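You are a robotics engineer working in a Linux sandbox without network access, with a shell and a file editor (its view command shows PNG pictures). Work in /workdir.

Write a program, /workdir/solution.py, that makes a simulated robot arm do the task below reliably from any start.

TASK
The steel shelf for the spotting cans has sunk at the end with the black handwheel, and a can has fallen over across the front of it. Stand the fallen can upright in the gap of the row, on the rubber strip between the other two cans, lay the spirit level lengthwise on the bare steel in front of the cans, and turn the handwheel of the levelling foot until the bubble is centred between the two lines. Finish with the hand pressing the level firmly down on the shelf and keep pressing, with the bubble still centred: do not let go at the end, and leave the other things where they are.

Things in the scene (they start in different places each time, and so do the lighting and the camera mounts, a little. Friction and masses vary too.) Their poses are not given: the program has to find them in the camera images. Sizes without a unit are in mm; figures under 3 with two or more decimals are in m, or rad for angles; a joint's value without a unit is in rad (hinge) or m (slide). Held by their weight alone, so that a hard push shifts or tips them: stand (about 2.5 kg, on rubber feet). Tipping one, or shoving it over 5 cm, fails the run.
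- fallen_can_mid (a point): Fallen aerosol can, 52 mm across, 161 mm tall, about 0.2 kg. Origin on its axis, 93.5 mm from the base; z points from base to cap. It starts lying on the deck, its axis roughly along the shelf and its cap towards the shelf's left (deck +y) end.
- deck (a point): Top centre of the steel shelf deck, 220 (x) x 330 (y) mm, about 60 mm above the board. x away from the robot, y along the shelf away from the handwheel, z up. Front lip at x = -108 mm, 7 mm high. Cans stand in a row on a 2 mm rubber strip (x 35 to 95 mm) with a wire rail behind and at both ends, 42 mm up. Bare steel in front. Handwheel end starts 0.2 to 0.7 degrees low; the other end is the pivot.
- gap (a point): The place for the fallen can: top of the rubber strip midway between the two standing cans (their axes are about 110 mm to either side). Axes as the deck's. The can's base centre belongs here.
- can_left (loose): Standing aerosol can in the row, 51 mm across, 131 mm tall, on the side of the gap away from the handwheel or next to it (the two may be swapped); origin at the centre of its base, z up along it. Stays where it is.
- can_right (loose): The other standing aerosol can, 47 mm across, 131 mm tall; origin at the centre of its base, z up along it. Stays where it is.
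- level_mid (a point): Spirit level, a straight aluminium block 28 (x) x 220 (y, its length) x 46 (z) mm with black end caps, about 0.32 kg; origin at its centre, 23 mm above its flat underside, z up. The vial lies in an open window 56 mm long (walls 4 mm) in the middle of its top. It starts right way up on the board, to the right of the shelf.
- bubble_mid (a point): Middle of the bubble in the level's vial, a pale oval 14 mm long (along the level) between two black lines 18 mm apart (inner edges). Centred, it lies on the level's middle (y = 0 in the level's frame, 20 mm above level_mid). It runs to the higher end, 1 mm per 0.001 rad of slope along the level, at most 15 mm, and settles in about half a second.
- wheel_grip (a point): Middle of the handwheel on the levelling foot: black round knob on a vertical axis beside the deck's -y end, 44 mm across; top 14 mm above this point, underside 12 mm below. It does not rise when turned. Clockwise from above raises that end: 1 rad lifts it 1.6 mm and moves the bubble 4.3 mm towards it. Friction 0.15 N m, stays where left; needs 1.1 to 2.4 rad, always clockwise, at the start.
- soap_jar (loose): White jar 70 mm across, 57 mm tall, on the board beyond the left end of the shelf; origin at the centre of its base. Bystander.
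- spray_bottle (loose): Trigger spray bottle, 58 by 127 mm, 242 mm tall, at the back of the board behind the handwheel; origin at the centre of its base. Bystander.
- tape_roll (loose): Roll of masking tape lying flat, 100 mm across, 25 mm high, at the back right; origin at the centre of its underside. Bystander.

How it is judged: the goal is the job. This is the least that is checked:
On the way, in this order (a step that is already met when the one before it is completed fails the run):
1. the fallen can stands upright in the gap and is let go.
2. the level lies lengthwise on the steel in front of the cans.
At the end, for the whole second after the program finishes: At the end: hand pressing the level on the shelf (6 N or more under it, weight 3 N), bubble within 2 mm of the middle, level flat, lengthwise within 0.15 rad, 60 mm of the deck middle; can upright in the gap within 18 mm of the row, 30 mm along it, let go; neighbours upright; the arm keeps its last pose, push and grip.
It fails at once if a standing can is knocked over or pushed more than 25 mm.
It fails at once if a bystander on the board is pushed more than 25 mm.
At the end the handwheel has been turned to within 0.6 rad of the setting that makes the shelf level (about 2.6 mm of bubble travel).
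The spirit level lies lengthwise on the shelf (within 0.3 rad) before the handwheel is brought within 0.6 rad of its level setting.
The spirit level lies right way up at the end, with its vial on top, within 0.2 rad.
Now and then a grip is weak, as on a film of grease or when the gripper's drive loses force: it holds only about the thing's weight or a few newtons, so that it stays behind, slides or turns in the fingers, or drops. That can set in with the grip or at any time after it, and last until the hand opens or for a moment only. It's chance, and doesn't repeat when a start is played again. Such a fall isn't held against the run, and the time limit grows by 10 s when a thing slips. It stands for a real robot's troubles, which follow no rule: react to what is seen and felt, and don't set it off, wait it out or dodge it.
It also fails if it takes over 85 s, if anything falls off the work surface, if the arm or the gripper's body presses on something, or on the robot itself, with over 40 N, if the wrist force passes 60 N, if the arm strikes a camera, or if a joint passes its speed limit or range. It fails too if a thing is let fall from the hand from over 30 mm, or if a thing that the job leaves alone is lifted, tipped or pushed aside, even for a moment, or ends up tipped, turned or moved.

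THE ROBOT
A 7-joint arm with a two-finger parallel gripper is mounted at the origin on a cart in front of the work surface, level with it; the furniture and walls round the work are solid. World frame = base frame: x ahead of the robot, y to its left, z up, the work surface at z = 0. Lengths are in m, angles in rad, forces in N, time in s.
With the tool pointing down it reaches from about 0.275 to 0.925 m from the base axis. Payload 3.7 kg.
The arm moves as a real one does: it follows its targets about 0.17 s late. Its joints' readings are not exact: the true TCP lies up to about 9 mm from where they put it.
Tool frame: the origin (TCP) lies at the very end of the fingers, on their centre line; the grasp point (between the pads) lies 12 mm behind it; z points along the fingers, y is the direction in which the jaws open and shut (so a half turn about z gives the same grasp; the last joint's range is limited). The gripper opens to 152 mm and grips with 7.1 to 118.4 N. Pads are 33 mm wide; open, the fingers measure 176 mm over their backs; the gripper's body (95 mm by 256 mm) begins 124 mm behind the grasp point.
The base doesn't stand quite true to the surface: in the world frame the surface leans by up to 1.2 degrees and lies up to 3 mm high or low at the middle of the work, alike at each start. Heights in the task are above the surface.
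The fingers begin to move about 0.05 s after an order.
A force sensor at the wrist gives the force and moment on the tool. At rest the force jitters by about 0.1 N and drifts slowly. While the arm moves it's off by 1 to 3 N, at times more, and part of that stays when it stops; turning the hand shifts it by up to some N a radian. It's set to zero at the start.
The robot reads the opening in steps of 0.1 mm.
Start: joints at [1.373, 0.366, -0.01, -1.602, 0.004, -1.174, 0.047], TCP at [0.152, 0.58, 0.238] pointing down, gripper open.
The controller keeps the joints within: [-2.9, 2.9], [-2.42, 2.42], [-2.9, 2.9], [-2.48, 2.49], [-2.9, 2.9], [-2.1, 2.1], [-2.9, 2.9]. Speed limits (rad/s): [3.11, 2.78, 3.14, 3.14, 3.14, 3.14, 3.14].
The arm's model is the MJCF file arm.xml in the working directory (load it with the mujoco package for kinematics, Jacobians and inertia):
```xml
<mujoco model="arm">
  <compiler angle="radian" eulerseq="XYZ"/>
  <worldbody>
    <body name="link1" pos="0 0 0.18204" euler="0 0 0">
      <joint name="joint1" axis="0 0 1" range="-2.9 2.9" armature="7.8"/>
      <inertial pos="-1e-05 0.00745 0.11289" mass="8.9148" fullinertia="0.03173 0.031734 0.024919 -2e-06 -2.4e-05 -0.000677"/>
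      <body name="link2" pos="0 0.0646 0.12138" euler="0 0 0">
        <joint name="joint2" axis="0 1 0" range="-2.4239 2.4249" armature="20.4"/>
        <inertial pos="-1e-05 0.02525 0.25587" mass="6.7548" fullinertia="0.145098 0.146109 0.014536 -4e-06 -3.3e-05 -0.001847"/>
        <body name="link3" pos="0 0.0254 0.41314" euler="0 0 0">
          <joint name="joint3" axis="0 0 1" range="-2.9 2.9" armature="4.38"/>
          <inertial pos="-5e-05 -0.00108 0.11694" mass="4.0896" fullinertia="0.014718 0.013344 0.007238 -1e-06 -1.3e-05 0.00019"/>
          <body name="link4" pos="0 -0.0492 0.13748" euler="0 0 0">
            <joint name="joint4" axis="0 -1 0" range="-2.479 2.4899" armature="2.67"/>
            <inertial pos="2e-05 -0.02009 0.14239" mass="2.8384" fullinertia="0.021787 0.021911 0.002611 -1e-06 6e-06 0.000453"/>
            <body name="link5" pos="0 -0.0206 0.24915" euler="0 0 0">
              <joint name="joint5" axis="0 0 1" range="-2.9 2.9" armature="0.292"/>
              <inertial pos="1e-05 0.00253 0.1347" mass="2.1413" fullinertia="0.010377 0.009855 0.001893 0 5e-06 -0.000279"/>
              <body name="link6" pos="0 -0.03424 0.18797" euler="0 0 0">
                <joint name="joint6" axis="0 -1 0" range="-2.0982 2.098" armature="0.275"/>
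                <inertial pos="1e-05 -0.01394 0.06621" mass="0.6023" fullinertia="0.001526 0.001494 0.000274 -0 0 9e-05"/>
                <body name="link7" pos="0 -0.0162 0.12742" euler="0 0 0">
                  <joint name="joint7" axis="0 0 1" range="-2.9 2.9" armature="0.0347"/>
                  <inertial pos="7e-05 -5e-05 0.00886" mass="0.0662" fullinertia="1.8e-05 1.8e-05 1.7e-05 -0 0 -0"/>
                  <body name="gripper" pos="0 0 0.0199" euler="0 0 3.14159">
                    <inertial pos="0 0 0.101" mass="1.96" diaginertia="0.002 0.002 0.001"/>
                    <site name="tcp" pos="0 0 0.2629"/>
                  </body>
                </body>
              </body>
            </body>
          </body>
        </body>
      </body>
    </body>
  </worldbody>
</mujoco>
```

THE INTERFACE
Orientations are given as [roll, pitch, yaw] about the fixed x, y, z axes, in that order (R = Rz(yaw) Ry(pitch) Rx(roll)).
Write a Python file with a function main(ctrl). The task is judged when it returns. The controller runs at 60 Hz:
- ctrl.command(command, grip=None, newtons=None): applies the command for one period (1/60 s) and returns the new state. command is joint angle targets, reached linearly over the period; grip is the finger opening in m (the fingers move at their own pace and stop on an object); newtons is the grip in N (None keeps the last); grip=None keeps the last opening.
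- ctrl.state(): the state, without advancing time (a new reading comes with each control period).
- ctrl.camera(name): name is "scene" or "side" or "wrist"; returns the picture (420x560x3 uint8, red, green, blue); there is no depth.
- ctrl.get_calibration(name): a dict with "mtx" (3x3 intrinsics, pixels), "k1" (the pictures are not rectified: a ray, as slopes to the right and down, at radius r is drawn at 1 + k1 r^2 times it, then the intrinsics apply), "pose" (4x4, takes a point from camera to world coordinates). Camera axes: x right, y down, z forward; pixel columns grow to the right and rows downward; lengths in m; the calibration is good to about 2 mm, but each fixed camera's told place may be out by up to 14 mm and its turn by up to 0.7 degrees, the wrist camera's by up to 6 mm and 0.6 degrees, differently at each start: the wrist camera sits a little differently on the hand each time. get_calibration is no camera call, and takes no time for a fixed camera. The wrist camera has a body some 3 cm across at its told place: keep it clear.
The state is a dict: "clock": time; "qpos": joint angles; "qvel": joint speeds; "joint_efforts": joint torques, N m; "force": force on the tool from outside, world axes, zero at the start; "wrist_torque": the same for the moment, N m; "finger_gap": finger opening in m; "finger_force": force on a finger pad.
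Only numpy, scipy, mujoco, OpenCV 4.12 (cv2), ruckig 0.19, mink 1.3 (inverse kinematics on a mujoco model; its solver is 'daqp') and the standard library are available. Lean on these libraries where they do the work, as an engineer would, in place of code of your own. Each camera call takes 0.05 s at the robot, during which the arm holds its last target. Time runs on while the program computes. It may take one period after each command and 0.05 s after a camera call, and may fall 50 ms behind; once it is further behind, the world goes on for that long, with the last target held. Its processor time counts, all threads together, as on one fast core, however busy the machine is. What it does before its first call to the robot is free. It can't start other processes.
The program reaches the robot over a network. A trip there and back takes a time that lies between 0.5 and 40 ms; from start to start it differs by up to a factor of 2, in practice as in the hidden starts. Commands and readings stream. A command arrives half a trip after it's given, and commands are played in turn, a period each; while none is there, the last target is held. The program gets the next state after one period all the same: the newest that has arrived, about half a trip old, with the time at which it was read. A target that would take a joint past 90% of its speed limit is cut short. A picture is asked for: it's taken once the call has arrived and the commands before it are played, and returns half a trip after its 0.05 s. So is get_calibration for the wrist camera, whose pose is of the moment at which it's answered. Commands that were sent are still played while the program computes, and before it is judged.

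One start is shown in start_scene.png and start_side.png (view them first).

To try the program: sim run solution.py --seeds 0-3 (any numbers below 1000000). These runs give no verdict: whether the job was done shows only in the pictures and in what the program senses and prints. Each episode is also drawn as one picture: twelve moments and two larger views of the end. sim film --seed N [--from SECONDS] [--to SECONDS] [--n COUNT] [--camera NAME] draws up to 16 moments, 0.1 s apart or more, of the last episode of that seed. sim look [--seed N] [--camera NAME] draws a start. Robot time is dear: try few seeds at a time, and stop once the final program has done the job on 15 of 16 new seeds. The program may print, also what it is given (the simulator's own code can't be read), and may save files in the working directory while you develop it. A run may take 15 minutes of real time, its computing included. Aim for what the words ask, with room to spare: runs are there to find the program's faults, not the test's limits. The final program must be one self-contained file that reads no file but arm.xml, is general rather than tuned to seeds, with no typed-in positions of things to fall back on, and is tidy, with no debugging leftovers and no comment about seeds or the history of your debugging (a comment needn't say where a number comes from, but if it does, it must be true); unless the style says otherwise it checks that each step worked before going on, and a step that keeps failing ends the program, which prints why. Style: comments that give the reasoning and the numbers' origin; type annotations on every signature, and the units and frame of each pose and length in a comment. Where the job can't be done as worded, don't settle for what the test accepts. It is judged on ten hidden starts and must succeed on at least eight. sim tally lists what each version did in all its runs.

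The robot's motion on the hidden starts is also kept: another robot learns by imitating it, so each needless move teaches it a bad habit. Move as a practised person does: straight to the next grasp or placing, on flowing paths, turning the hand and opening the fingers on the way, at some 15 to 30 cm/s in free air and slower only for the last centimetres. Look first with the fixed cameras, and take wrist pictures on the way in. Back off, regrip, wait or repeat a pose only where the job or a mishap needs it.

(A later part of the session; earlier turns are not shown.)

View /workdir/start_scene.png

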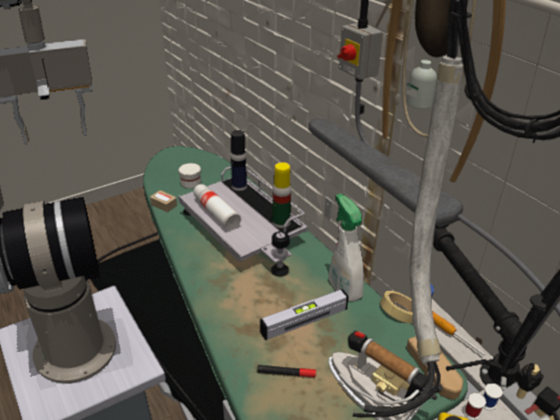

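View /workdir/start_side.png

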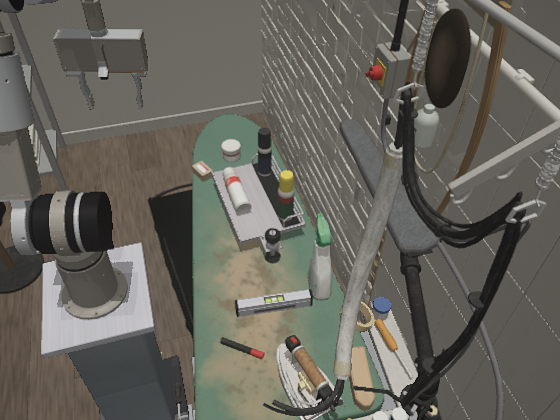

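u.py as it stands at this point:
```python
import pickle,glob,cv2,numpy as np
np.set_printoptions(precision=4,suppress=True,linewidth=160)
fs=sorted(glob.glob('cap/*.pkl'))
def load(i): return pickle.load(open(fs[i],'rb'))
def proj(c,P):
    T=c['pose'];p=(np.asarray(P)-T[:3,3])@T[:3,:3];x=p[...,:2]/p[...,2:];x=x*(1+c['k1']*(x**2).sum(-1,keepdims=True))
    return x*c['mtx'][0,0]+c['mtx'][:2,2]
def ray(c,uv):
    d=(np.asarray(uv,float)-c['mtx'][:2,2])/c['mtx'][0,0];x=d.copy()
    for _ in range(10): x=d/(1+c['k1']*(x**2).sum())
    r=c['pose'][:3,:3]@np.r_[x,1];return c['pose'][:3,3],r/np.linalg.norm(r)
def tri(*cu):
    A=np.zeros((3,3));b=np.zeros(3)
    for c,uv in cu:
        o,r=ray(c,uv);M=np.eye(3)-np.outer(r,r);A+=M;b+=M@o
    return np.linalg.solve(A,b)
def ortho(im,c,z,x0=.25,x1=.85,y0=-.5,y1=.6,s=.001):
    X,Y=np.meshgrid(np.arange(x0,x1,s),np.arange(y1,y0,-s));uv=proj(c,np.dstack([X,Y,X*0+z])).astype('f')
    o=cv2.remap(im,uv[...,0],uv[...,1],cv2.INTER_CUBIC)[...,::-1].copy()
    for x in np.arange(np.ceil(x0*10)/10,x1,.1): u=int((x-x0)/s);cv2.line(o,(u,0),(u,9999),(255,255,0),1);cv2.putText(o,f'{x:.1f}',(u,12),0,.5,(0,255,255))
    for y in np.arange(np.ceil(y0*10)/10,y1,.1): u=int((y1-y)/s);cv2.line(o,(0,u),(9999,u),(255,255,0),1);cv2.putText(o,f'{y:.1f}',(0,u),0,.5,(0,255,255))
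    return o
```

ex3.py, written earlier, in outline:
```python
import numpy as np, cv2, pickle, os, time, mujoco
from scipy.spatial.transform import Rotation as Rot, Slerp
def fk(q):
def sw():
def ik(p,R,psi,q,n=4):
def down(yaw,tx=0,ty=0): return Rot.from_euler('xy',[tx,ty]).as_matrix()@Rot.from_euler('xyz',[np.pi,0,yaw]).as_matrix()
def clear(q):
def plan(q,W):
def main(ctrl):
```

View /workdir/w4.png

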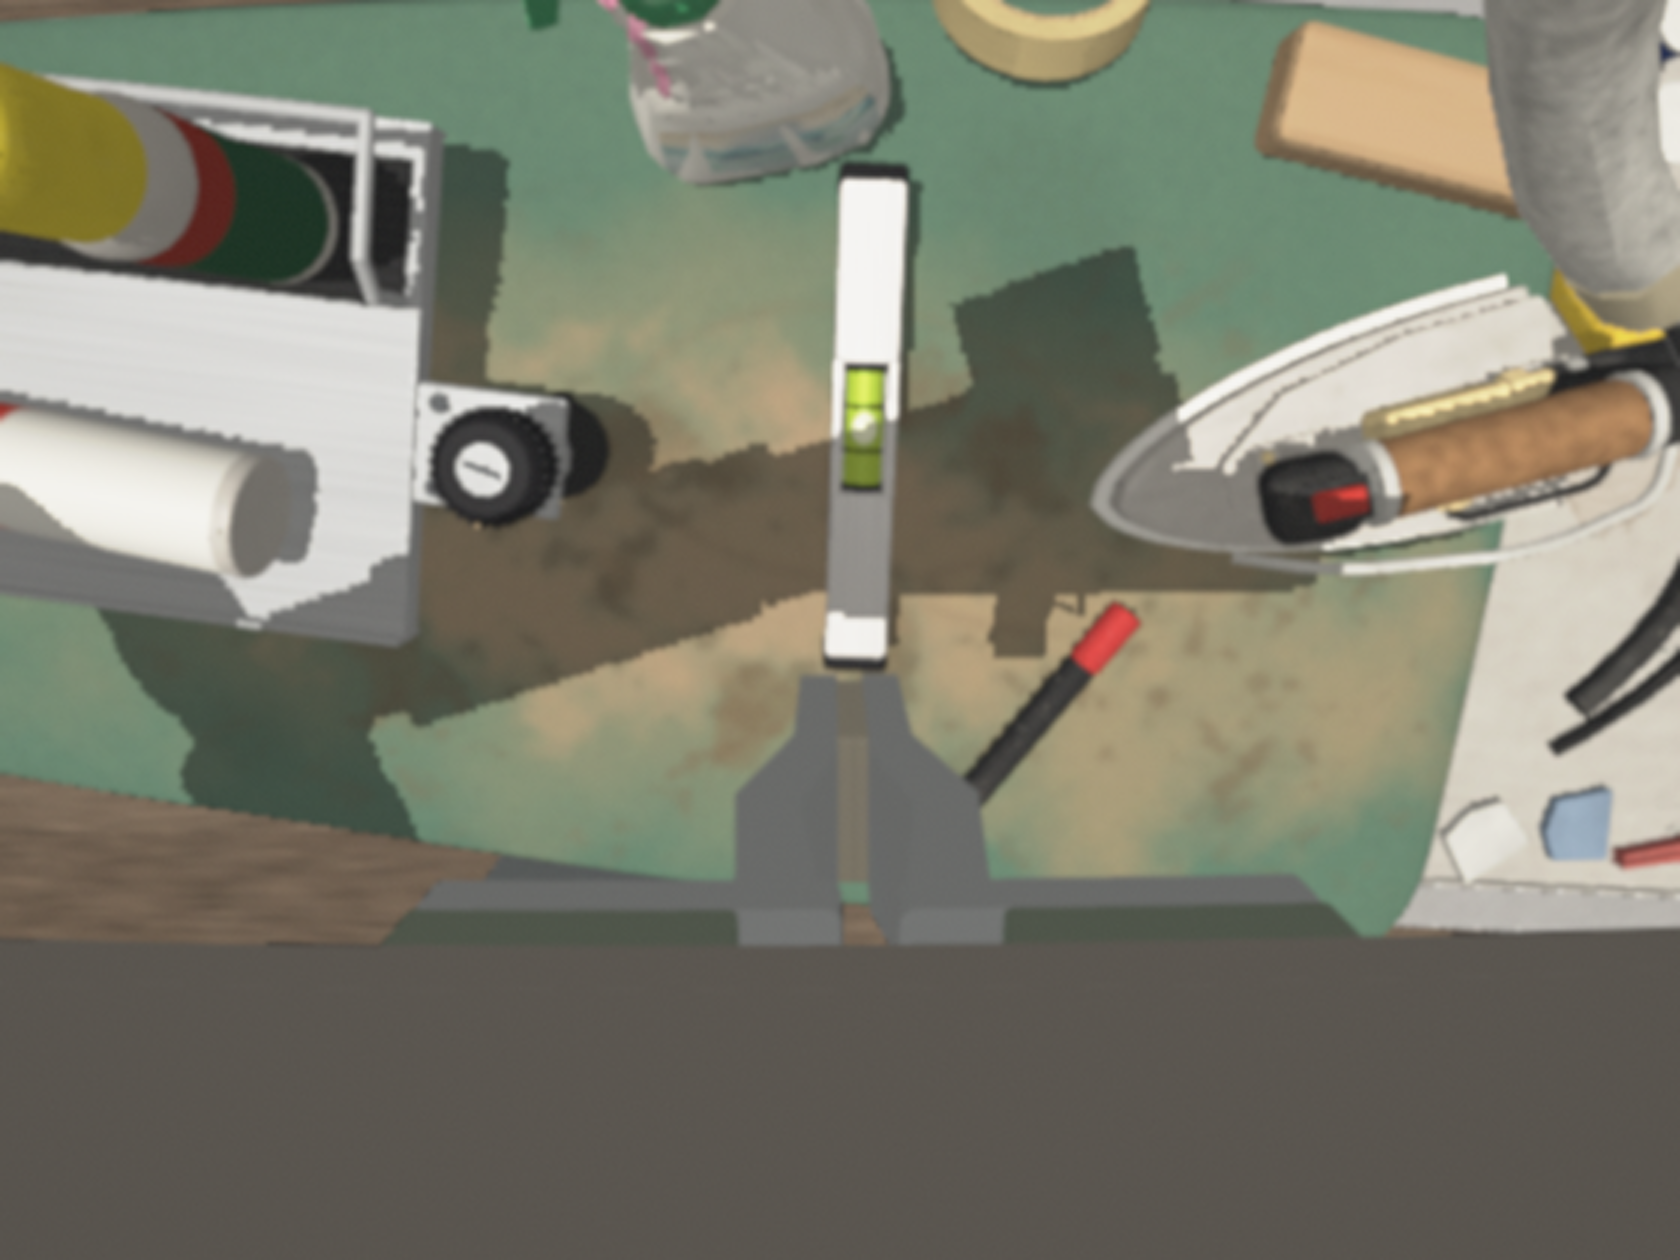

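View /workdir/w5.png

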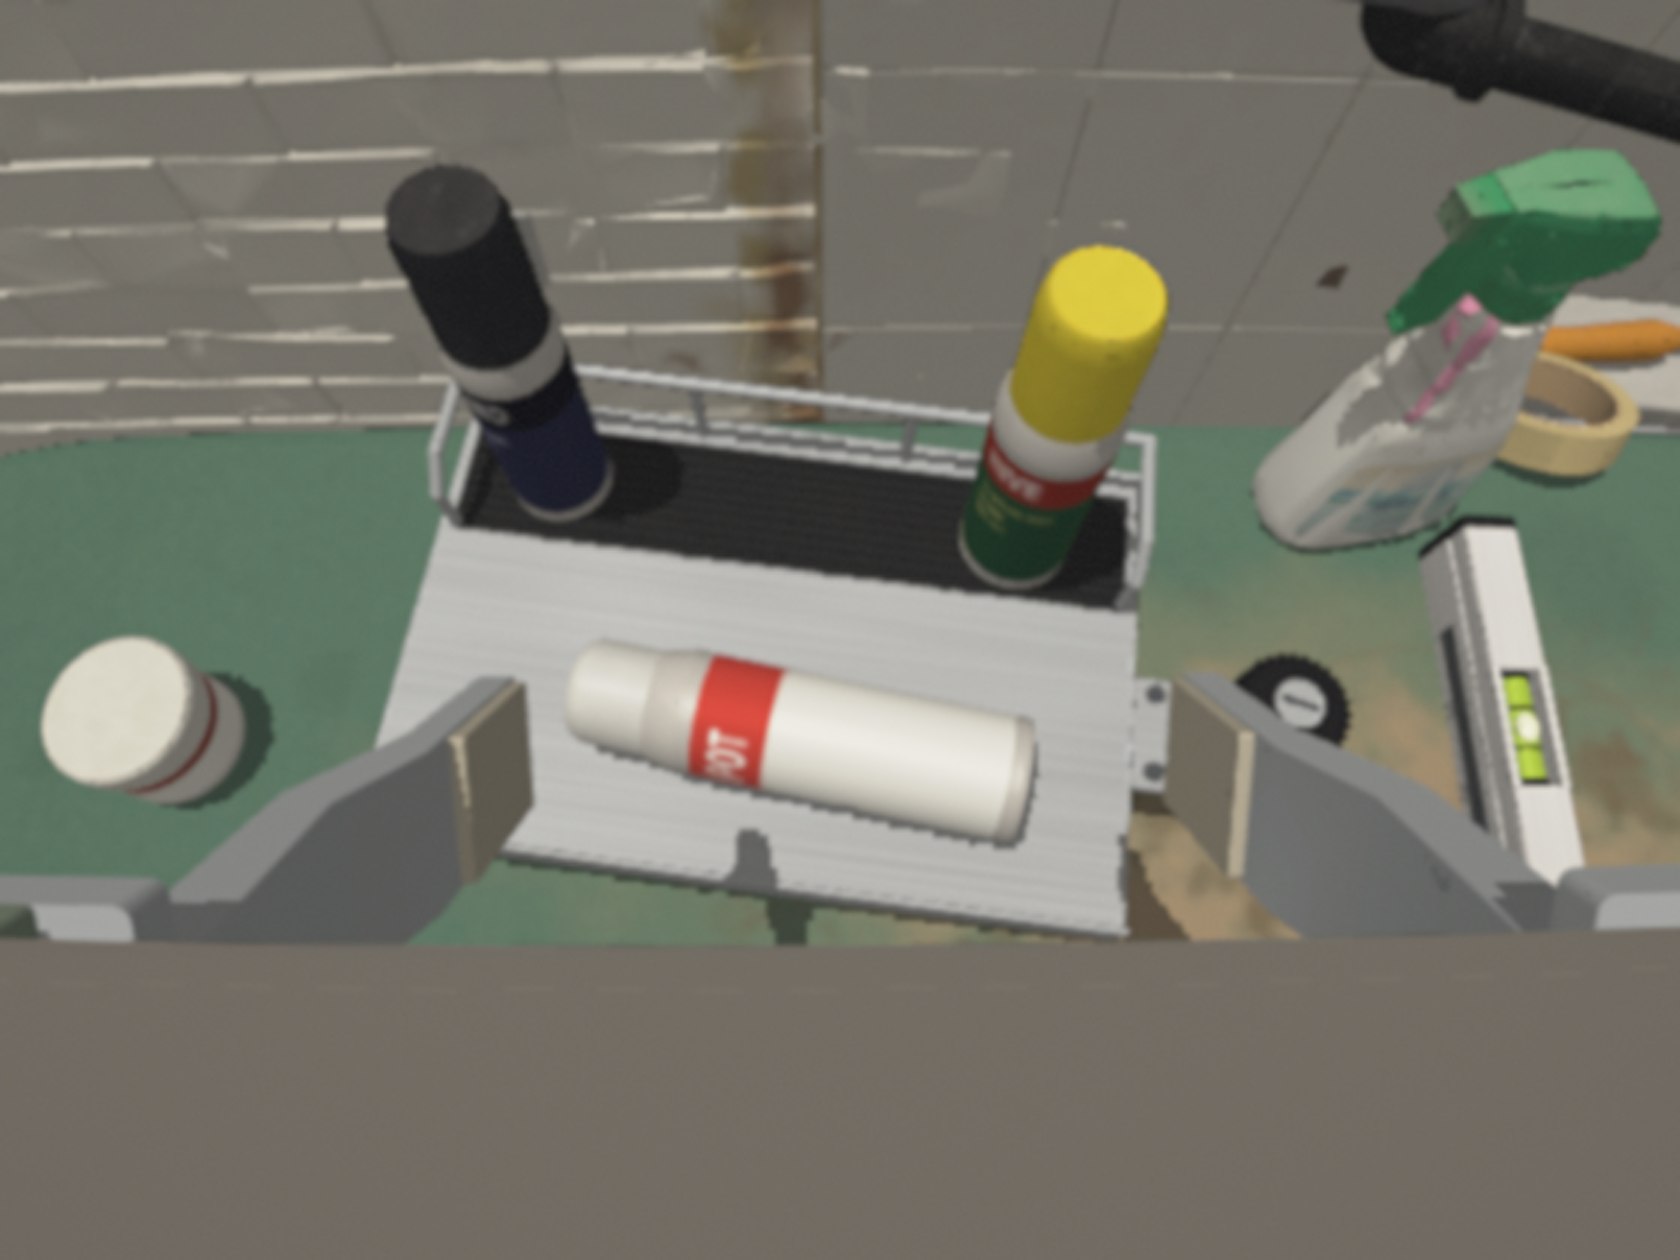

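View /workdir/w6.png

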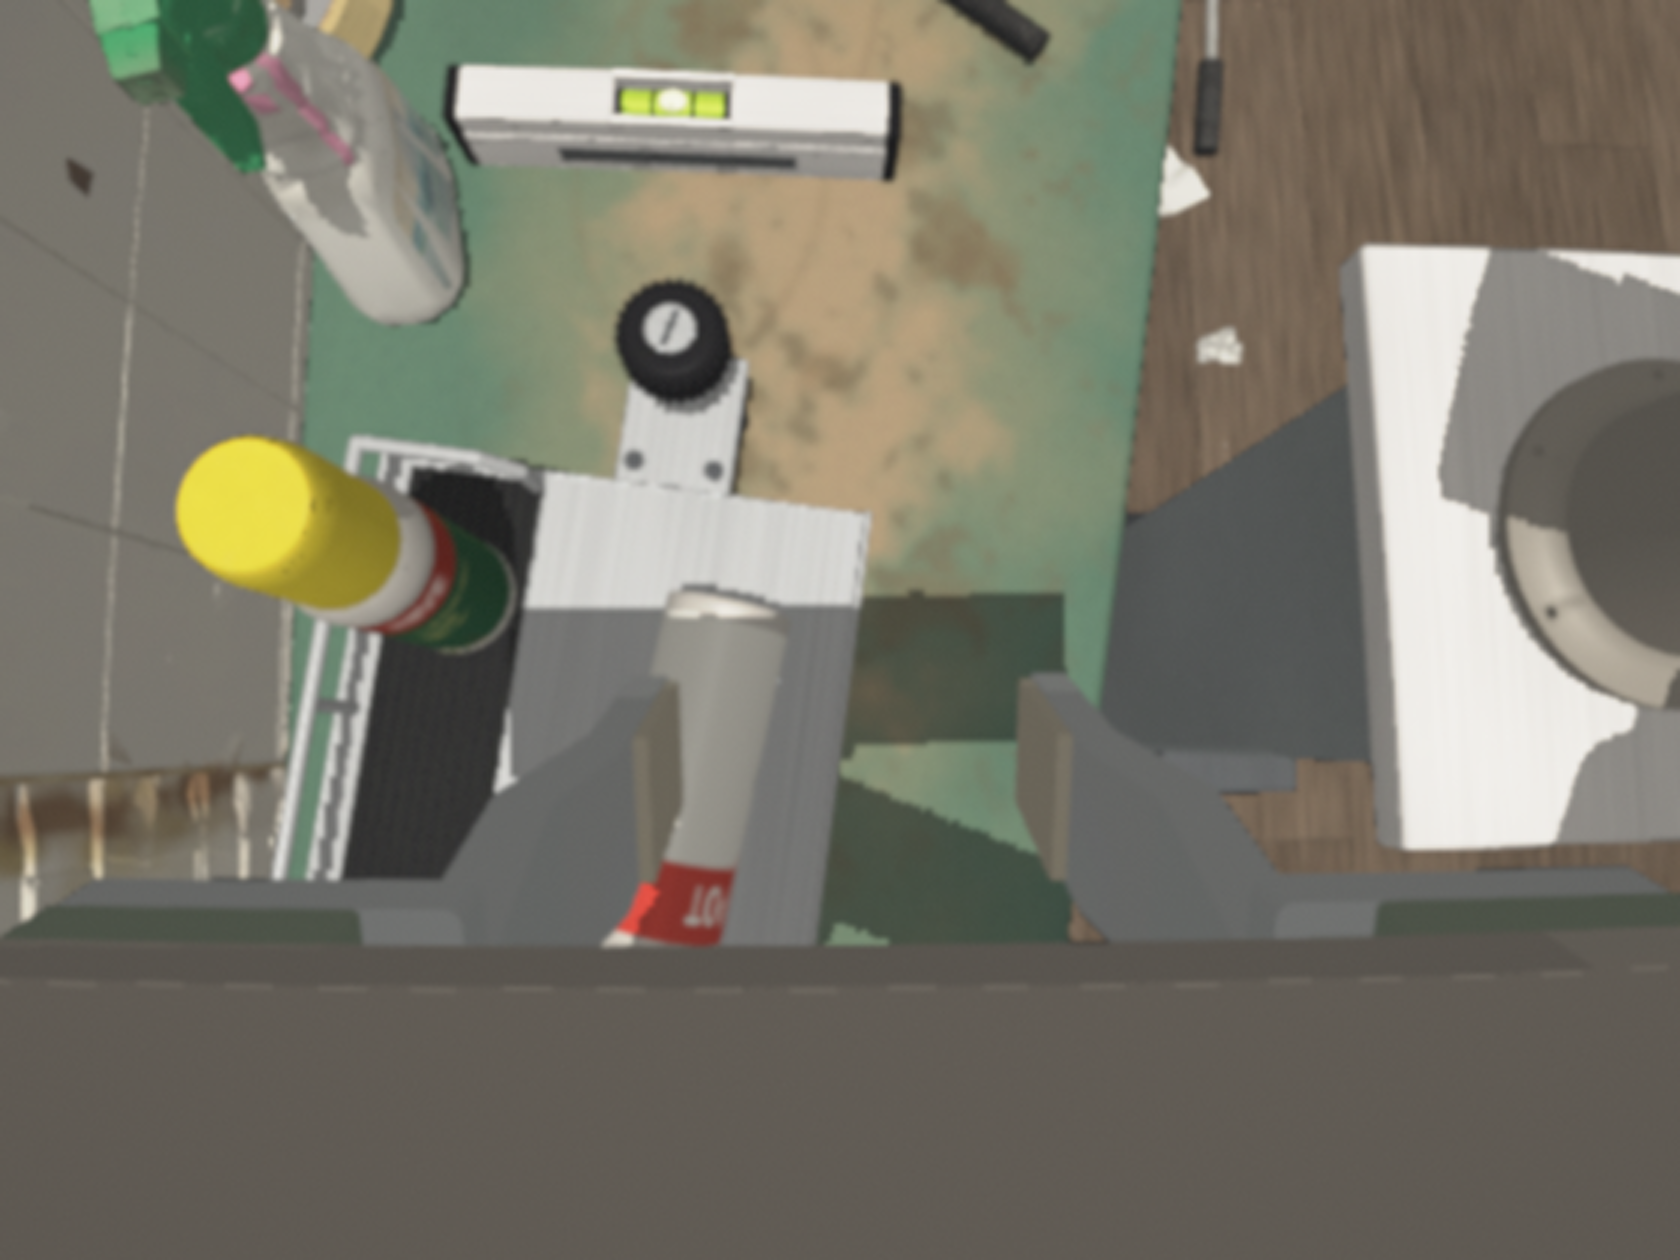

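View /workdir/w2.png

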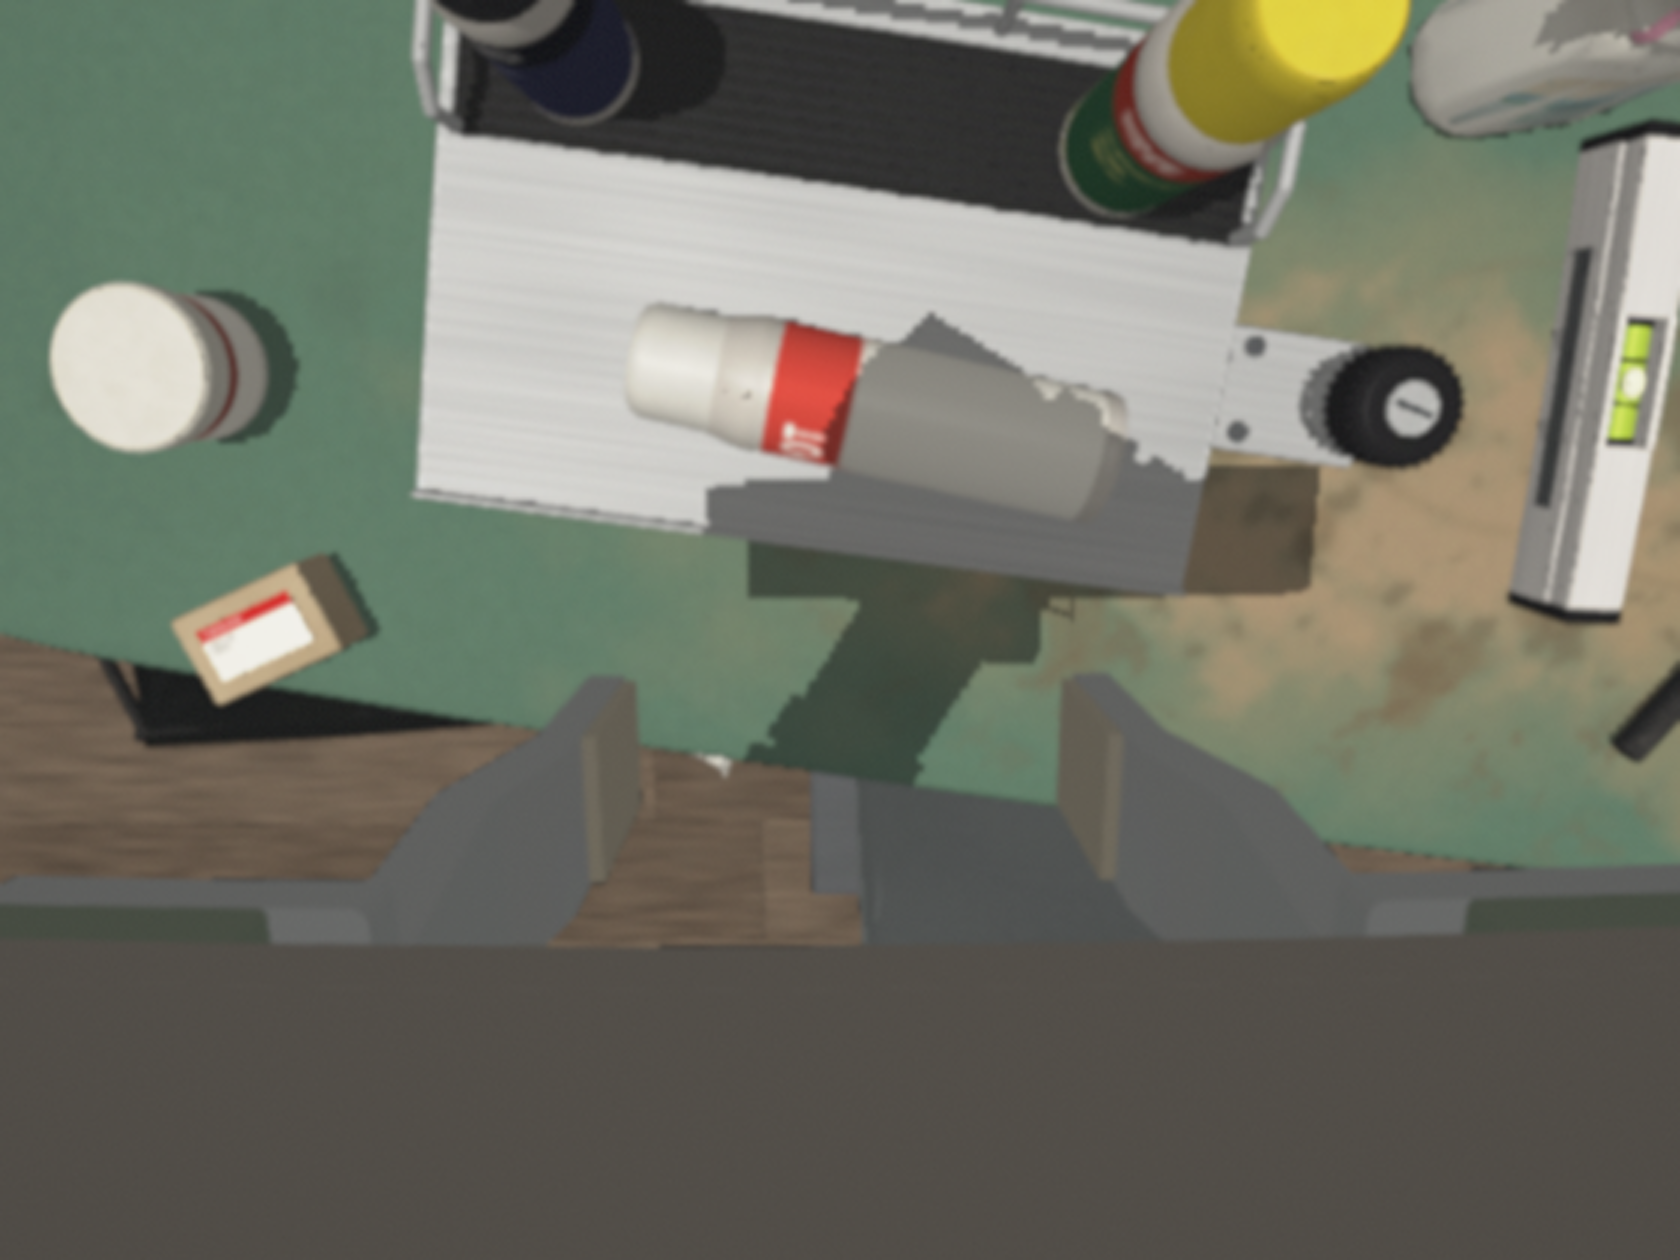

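```bash
cd /workdir; cat > ba.py <<'E'
from u import *
from scipy.optimize import least_squares
from scipy.spatial.transform import Rotation as Rot
import ex3
o,l=pickle.load(open('ex3.pkl','rb'))
obs={'wheel':{2:(1413,408),3:(1010,462),4:(482,468),5:(1300,703),6:(670,327)},
'scr1':{2:(1255,346),3:(898,394),4:(439,402),5:(1155,693),6:(634,460)},
'scr2':{2:(1238,431),3:(886,481),5:(1153,771),6:(713,470)},
'yel':{3:(696,80),5:(1107,297),6:(243,505)},
'vial':{2:(1631,382),3:(1306,424),4:(863,428),5:(1525,728),6:(674,102)},
'fl':{2:(413,495),3:(80,546)},
'fr':{2:(1183,594),3:(839,645),5:(1127,935),6:(869,514)},
'stripL':{2:(437,130),3:(84,198),5:(441,526)},
'stripR':{2:(1250,246),3:(886,297),4:(420,310),5:(1137,610),6:(543,472)},
'jar':{2:(130,366),5:(117,712)},
'lev1':{3:(1343,160),4:(875,165),5:(1488,520),6:(452,92)},
'lev2':{2:(1591,619),3:(1280,664),4:(855,667),6:(898,110)},
'railR':{3:(900,95),4:(367,115),5:(1150,438),6:(355,441)},
}
N=list(obs)
def cal(i,x):
    c=dict(o[i]['wrist'][1]);D=np.eye(4);D[:3,:3]=Rot.from_rotvec(x[3:6]).as_matrix();D[:3,3]=x[:3];c['pose']=c['pose']@D;return c
P0=[tri(*[(cal(i,np.zeros(6)),np.array(u)/3-1/3) for i,u in obs[n].items()]) for n in N]
def f(x): return np.concatenate([proj(cal(i,x),x[6+3*k:9+3*k])-(np.array(u)/3-1/3) for k,n in enumerate(N) for i,u in obs[n].items()]+[x[:3]/.004,x[3:6]/.007])
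r=least_squares(f,np.r_[np.zeros(6),np.ravel(P0)]);x=r.x;print(x[:6],r.fun.std());P=dict(zip(N,x[6:].reshape(-1,3)))
ey=P['stripL']-P['stripR'];print(np.linalg.norm(ey),np.linalg.norm(P['lev1']-P['lev2']));ey/=np.linalg.norm(ey);ex=np.cross(ey,[0,0,1]);ex/=np.linalg.norm(ex);R=np.c_[ex,ey,np.cross(ex,ey)];O=(P['stripL']+P['stripR'])/2-.035*ex
for n,p in zip(N,P0): print(n,p,P[n],(P[n]-O)@R)
def onz(i,u,z):
    p,r=ray(cal(i,x),np.array(u)/3-1/3);p=(p-O)@R;r=r@R;return p+r*(z-p[2])/r[2]
def onx(i,u,z):
    p,r=ray(cal(i,x),np.array(u)/3-1/3);p=(p-O)@R;r=r@R;return p+r*(z-p[0])/r[0]
print('black top',onx(5,(444,209),.065), 'yel edges',onz(5,(1048,297),.18),onz(5,(1166,297),.18))
for n,u in [('cap',(632,358)),('sh',(730,315)),('band',(787,324)),('band',(763,450)),('band2',(863,338)),('band2',(833,464)),('base',(1127,405)),('base',(1090,515)),('capw',(660,303)),('capw',(640,412))]: print(n,onz(2,u,.026))
print('iron',onz(4,(1280,497),.07),onz(4,(1280,497),.09),'world');
p,r=ray(cal(4,x),np.array((1262,497))/3);print([p+r*(z-p[2])/r[2] for z in(.12,.14)])
print(tri((cal(4,x),(1340/3,503/3)),(cal(7,x),(1712-1680,652-420))))
# tracking
q=np.array([a for a,b in l]);s=np.array([b['qpos'] for a,b in l])
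for k in range(139,len(l),140): print((s[k]-q[k])*1e3,l[k][1]['force'],l[k][1]['wrist_torque'])
for k in range(40,140,5): print(k,l[k][1]['clock'],q[k,2].round(4),s[k,2].round(4),(ex3.fk(s[k])[0]-ex3.fk(q[k])[0])*1e3,l[k][1]['force'])
print([round(b['finger_gap'],3) for a,b in l[140:180]])
E
python ba.py; python -c "
from u import *
o,l=pickle.load(open('ex3.pkl','rb'))
cv2.imwrite('a.png',np.vstack([np.hstack([cv2.resize(o[i][c][0][:240,60:400,::-1],None,fx=2,fy=2,interpolation=cv2.INTER_CUBIC) for i in (3,4,5)]) for c in ('scene','side')]))"
```

View /workdir/a.png

```text
[-0.001  -0.0036 -0.0034  0.0051  0.0017  0.0107] 0.4534238626115661
0.33525595067118136 0.2218942607933966
wheel [ 0.5045 -0.0606  0.1175] [ 0.5084 -0.0626  0.1194] [-0.024  -0.2181  0.0606]
scr1 [ 0.5294 -0.0224  0.0561] [ 0.5341 -0.0247  0.0573] [-0.0038 -0.1781 -0.0022]
scr2 [ 0.4942 -0.0165  0.0591] [ 0.4981 -0.0198  0.0563] [-0.0401 -0.1783 -0.0032]
yel [0.6031 0.037  0.2402] [0.6066 0.0341 0.2437] [ 0.0598 -0.1067  0.1831]
vial [ 0.5179 -0.2068  0.0364] [ 0.5207 -0.2095  0.0387] [ 0.0085 -0.3632 -0.0176]
fl [0.4661 0.3316 0.067 ] [0.475  0.332  0.0672] [-0.1118  0.167   0.0018]
fr [0.4241 0.0034 0.0629] [0.4271 0.001  0.0587] [-0.1133 -0.1675 -0.0009]
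stripL [0.6108 0.3113 0.0668] [0.6205 0.3122 0.0654] [ 0.035   0.1676 -0.    ]
stripR [ 0.569  -0.0169  0.0585] [ 0.574  -0.0197  0.0597] [ 0.035  -0.1676 -0.    ]
jar [0.5224 0.4607 0.0495] [0.5315 0.4614 0.0519] [-0.0739  0.3028 -0.0158]
lev1 [ 0.629  -0.2123  0.0389] [ 0.6316 -0.2157  0.0431] [ 0.1193 -0.3539 -0.0133]
lev2 [ 0.4072 -0.2041  0.0347] [ 0.4101 -0.2054  0.0379] [-0.1016 -0.3746 -0.0182]
railR [ 0.6358 -0.0188  0.1023] [ 0.6404 -0.0224  0.1053] [ 0.1012 -0.1603  0.0455]
black top [0.065  0.1142 0.1843] yel edges [ 0.0593 -0.0887  0.18  ] [ 0.0653 -0.1274  0.18  ]
cap [-0.0446  0.0759  0.026 ]
sh [-0.0235  0.0398  0.026 ]
band [-0.024   0.0175  0.026 ]
band [-0.0734  0.021   0.026 ]
band2 [-0.0254 -0.0125  0.026 ]
band2 [-0.0753 -0.0073  0.026 ]
base [-0.0367 -0.1202  0.026 ]
base [-0.0819 -0.1131  0.026 ]
capw [-0.0225  0.0672  0.026 ]
capw [-0.0649  0.0708  0.026 ]
iron [ 0.0051 -0.5206  0.07  ] [ 0.0057 -0.5116  0.09  ] world
[array([ 0.4946, -0.3611,  0.12  ]), array([ 0.4963, -0.353 ,  0.14  ])]
[ 0.4922 -0.3909  0.1251]
[ 0.9377 -0.9486  0.3844 -0.1768 -0.1701  0.2065  0.0871] [ 1.6722 -1.5348 -0.1441] [-0.0859 -0.0911 -0.0154]
[ 0.7731  0.0309  0.0623  0.0263  0.0561  0.0913 -0.0291] [ 1.9991 -2.2641 -0.046 ] [-0.1059 -0.092  -0.0266]
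[ 0.7436 -1.7966 -0.2932 -0.1917 -2.2836  1.4855 -0.0326] [ 2.1481 -2.3695 -0.1032] [-0.1424 -0.1104 -0.0263]
[ 0.8585 -0.0276 -0.017  -0.0309  0.0098 -0.1389 -0.0336] [ 2.0284 -2.3456 -0.184 ] [-0.1477 -0.1239 -0.0379]
[-1.7811  0.2097 -0.347   0.2944  0.0023 -0.4358 -0.2914] [ 1.7903 -2.066   1.6656] [-0.0901  1.1342 -0.0526]
[ 0.7887  0.0075 -0.0573 -0.6661  0.6607  0.6974  0.0294] [-0.5162 -5.0192  0.6401] [ 0.437  -0.0256 -0.0539]
[ 0.9719  0.1466  0.2156  0.2696 -0.2528 -0.0844  0.0427] [-3.0103 -3.06   -0.165 ] [-0.1444  0.0869 -0.0321]
40 0.85 -0.6624 -0.3583 [-30.5272  28.7982  -2.9647] [-0.4188 -0.0528  0.1353]
45 0.9333 -0.8132 -0.4988 [-35.1036  32.6367  -4.173 ] [-0.5168  0.3301 -1.2639]
50 1.0167 -0.9536 -0.6479 [-38.4441  35.3778  -5.2519] [ 1.0042  0.6569 -0.3317]
55 1.1 -1.0797 -0.7958 [-40.4573  36.9397  -6.0258] [ 0.4614  0.1267 -0.4595]
60 1.1833 -1.1902 -0.935 [-41.0954  37.309   -6.3898] [ 1.1069 -0.6343 -0.0447]
65 1.2667 -1.2854 -1.0616 [-40.5664  36.5588  -6.3119] [ 3.233  -2.2109 -0.2382]
70 1.35 -1.3662 -1.1731 [-41.0531  36.1761  -5.9561] [ 0.2671  0.4744 -1.584 ]
75 1.4333 -1.4332 -1.2695 [-38.8279  34.0778  -5.4468] [ 1.9028 -1.8288 -0.3939]
80 1.5167 -1.4875 -1.3518 [-34.5985  30.2965  -4.7837] [ 2.4624 -0.4244 -0.2721]
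85 1.6 -1.5294 -1.4203 [-29.2572  25.4442  -4.0547] [ 2.2761 -0.8321  0.3773]
90 1.6833 -1.5597 -1.4759 [-23.3766  19.9604  -3.3318] [ 2.1543 -1.9887 -0.221 ]
95 1.7667 -1.5794 -1.5191 [-17.3943  14.2592  -2.6366] [ 2.28   -0.9749 -0.5074]
100 1.85 -1.59 -1.5507 [-11.8076   8.8404  -1.976 ] [ 3.0085 -2.2491 -0.2815]
105 1.9333 -1.5939 -1.5719 [-7.1931  4.5908 -1.2774] [ 2.9239 -2.075   0.1897]
110 2.0167 -1.5943 -1.5845 [-3.6547  1.945  -0.5237] [ 2.2852 -1.9807  0.0858]
115 2.1 -1.5943 -1.5904 [-1.7971  0.8127 -0.0235] [ 2.0385 -1.7927  0.0929]
120 2.1833 -1.5943 -1.5924 [-1.1574  0.6583  0.2704] [ 1.7152 -1.4152 -0.2285]
125 2.2667 -1.5943 -1.5931 [-0.917   0.6913  0.408 ] [ 1.6925 -1.4861 -0.0372]
130 2.35 -1.5943 -1.5935 [-0.7262  0.6342  0.393 ] [ 1.7526 -1.5129 -0.0386]
135 2.4333 -1.5943 -1.5937 [-0.5278  0.4991  0.2895] [ 1.6947 -1.4971 -0.2873]
[0.152, 0.152, 0.152, 0.152, 0.15, 0.148, 0.146, 0.143, 0.14, 0.136, 0.133, 0.129, 0.126, 0.122, 0.118, 0.115, 0.111, 0.108, 0.105, 0.104, 0.103, 0.102, 0.101, 0.101, 0.101, 0.1, 0.1, 0.1, 0.1, 0.1, 0.1, 0.1, 0.1, 0.1, 0.1, 0.1, 0.1, 0.1, 0.1, 0.1]
```

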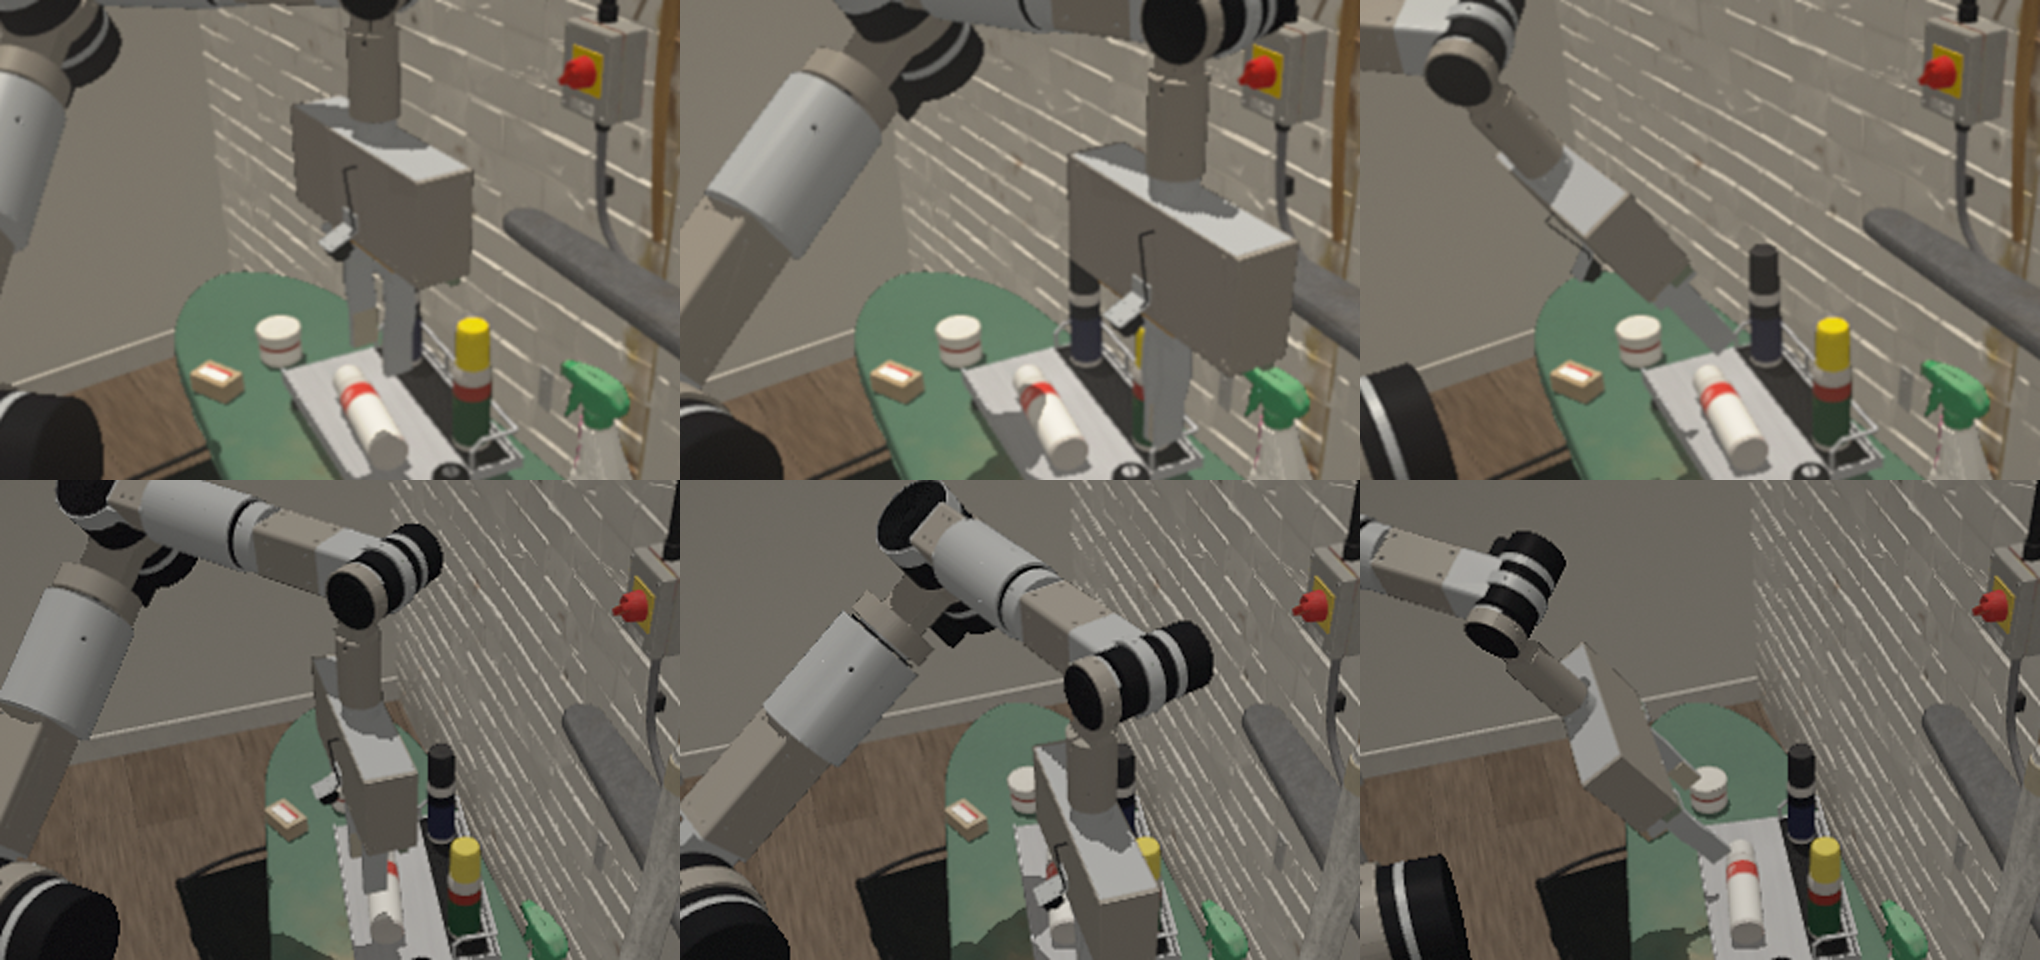

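```bash
cd /workdir; python - <<'E'
s=open('ex3.py').read()
a=s.index('W=[');b=s.index('q0=')
s=s[:a]+'''def face(p,k):
    v=np.array([-.075,-.897,.932])-np.array(p)-[0,0,.14];v/=np.linalg.norm(v);z=np.array([0,0,-1.]);z-=v*(v@z);z/=np.linalg.norm(z)
    if k==0: y=v;x=np.cross(y,z)
    else: x=-v;y=np.cross(z,x)
    return np.c_[x,y,z]
W=[([.38,.3,.26],down(.3),1.25,.152),([.3,-.3,.33],face([.3,-.3,.33],0),1.25,.07),([.3,-.3,.33],face([.3,-.3,.33],1),1.25,.07)]
'''+s[b:]
open('ex4.py','w').write(s.replace('ex3.pkl','ex4.pkl'))
E
python ex4.py && sim run ex4.py --seeds 0; python -c "
from u import *
import ex4
o,l=pickle.load(open('ex4.pkl','rb'))
ims=[]
for i,ax in ((2,0),(3,1)):
    p,R=ex4.fk(o[i]['state']['qpos']);A,Z=np.meshgrid(np.arange(-.16,.16,.0004),np.arange(-.32,.04,.0004))
    im,c=o[i]['scene'];uv=proj(c,p+A[...,None]*R[:,ax]+Z[...,None]*R[:,2]).astype('f');w=cv2.remap(im,uv[...,0],uv[...,1],cv2.INTER_CUBIC)[...,::-1].copy()
    for k in range(0,900,50): w[k,::4]=(0,255,255);w[::4,min(k,799)]=(0,255,255)
    ims.append(w)
cv2.imwrite('a.png',np.hstack(ims))"
```

View /workdir/a.png

```text
0.07612998488676068
[ 1.44  1.   -1.63 -1.61  1.   -1.59 -0.49] 0.07612998488676068 0.25287784838494354 [-0.04  0.44  0.64] 1.9437243200541277
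[ 0.59  0.98 -1.65 -1.76  0.49 -1.21 -0.52] 0.2100507238500632 0.29426210360089977 [0.31 0.32 0.65] 1.0965458875516143
[ 0.59  0.98 -1.65 -1.76  0.49 -1.21 -2.09] 0.2942621036005879 0.2942621036008997 [0.31 0.32 0.65] 1.621143772531921
[np.float64(0.076), np.float64(0.078), np.float64(0.088), np.float64(0.108), np.float64(0.133), np.float64(0.158), np.float64(0.182), np.float64(0.205), np.float64(0.227), np.float64(0.244), np.float64(0.252)]
seed 0: ran (8.99 s)
  peaks (forces smoothed over 0.04 s; joint_speed as a share of its limit): {'wrist_N': 2.0, 'joint_speed': 0.6}
seed 0 drawn, picture: /workdir/pics/film_19_0.png
1 run
```

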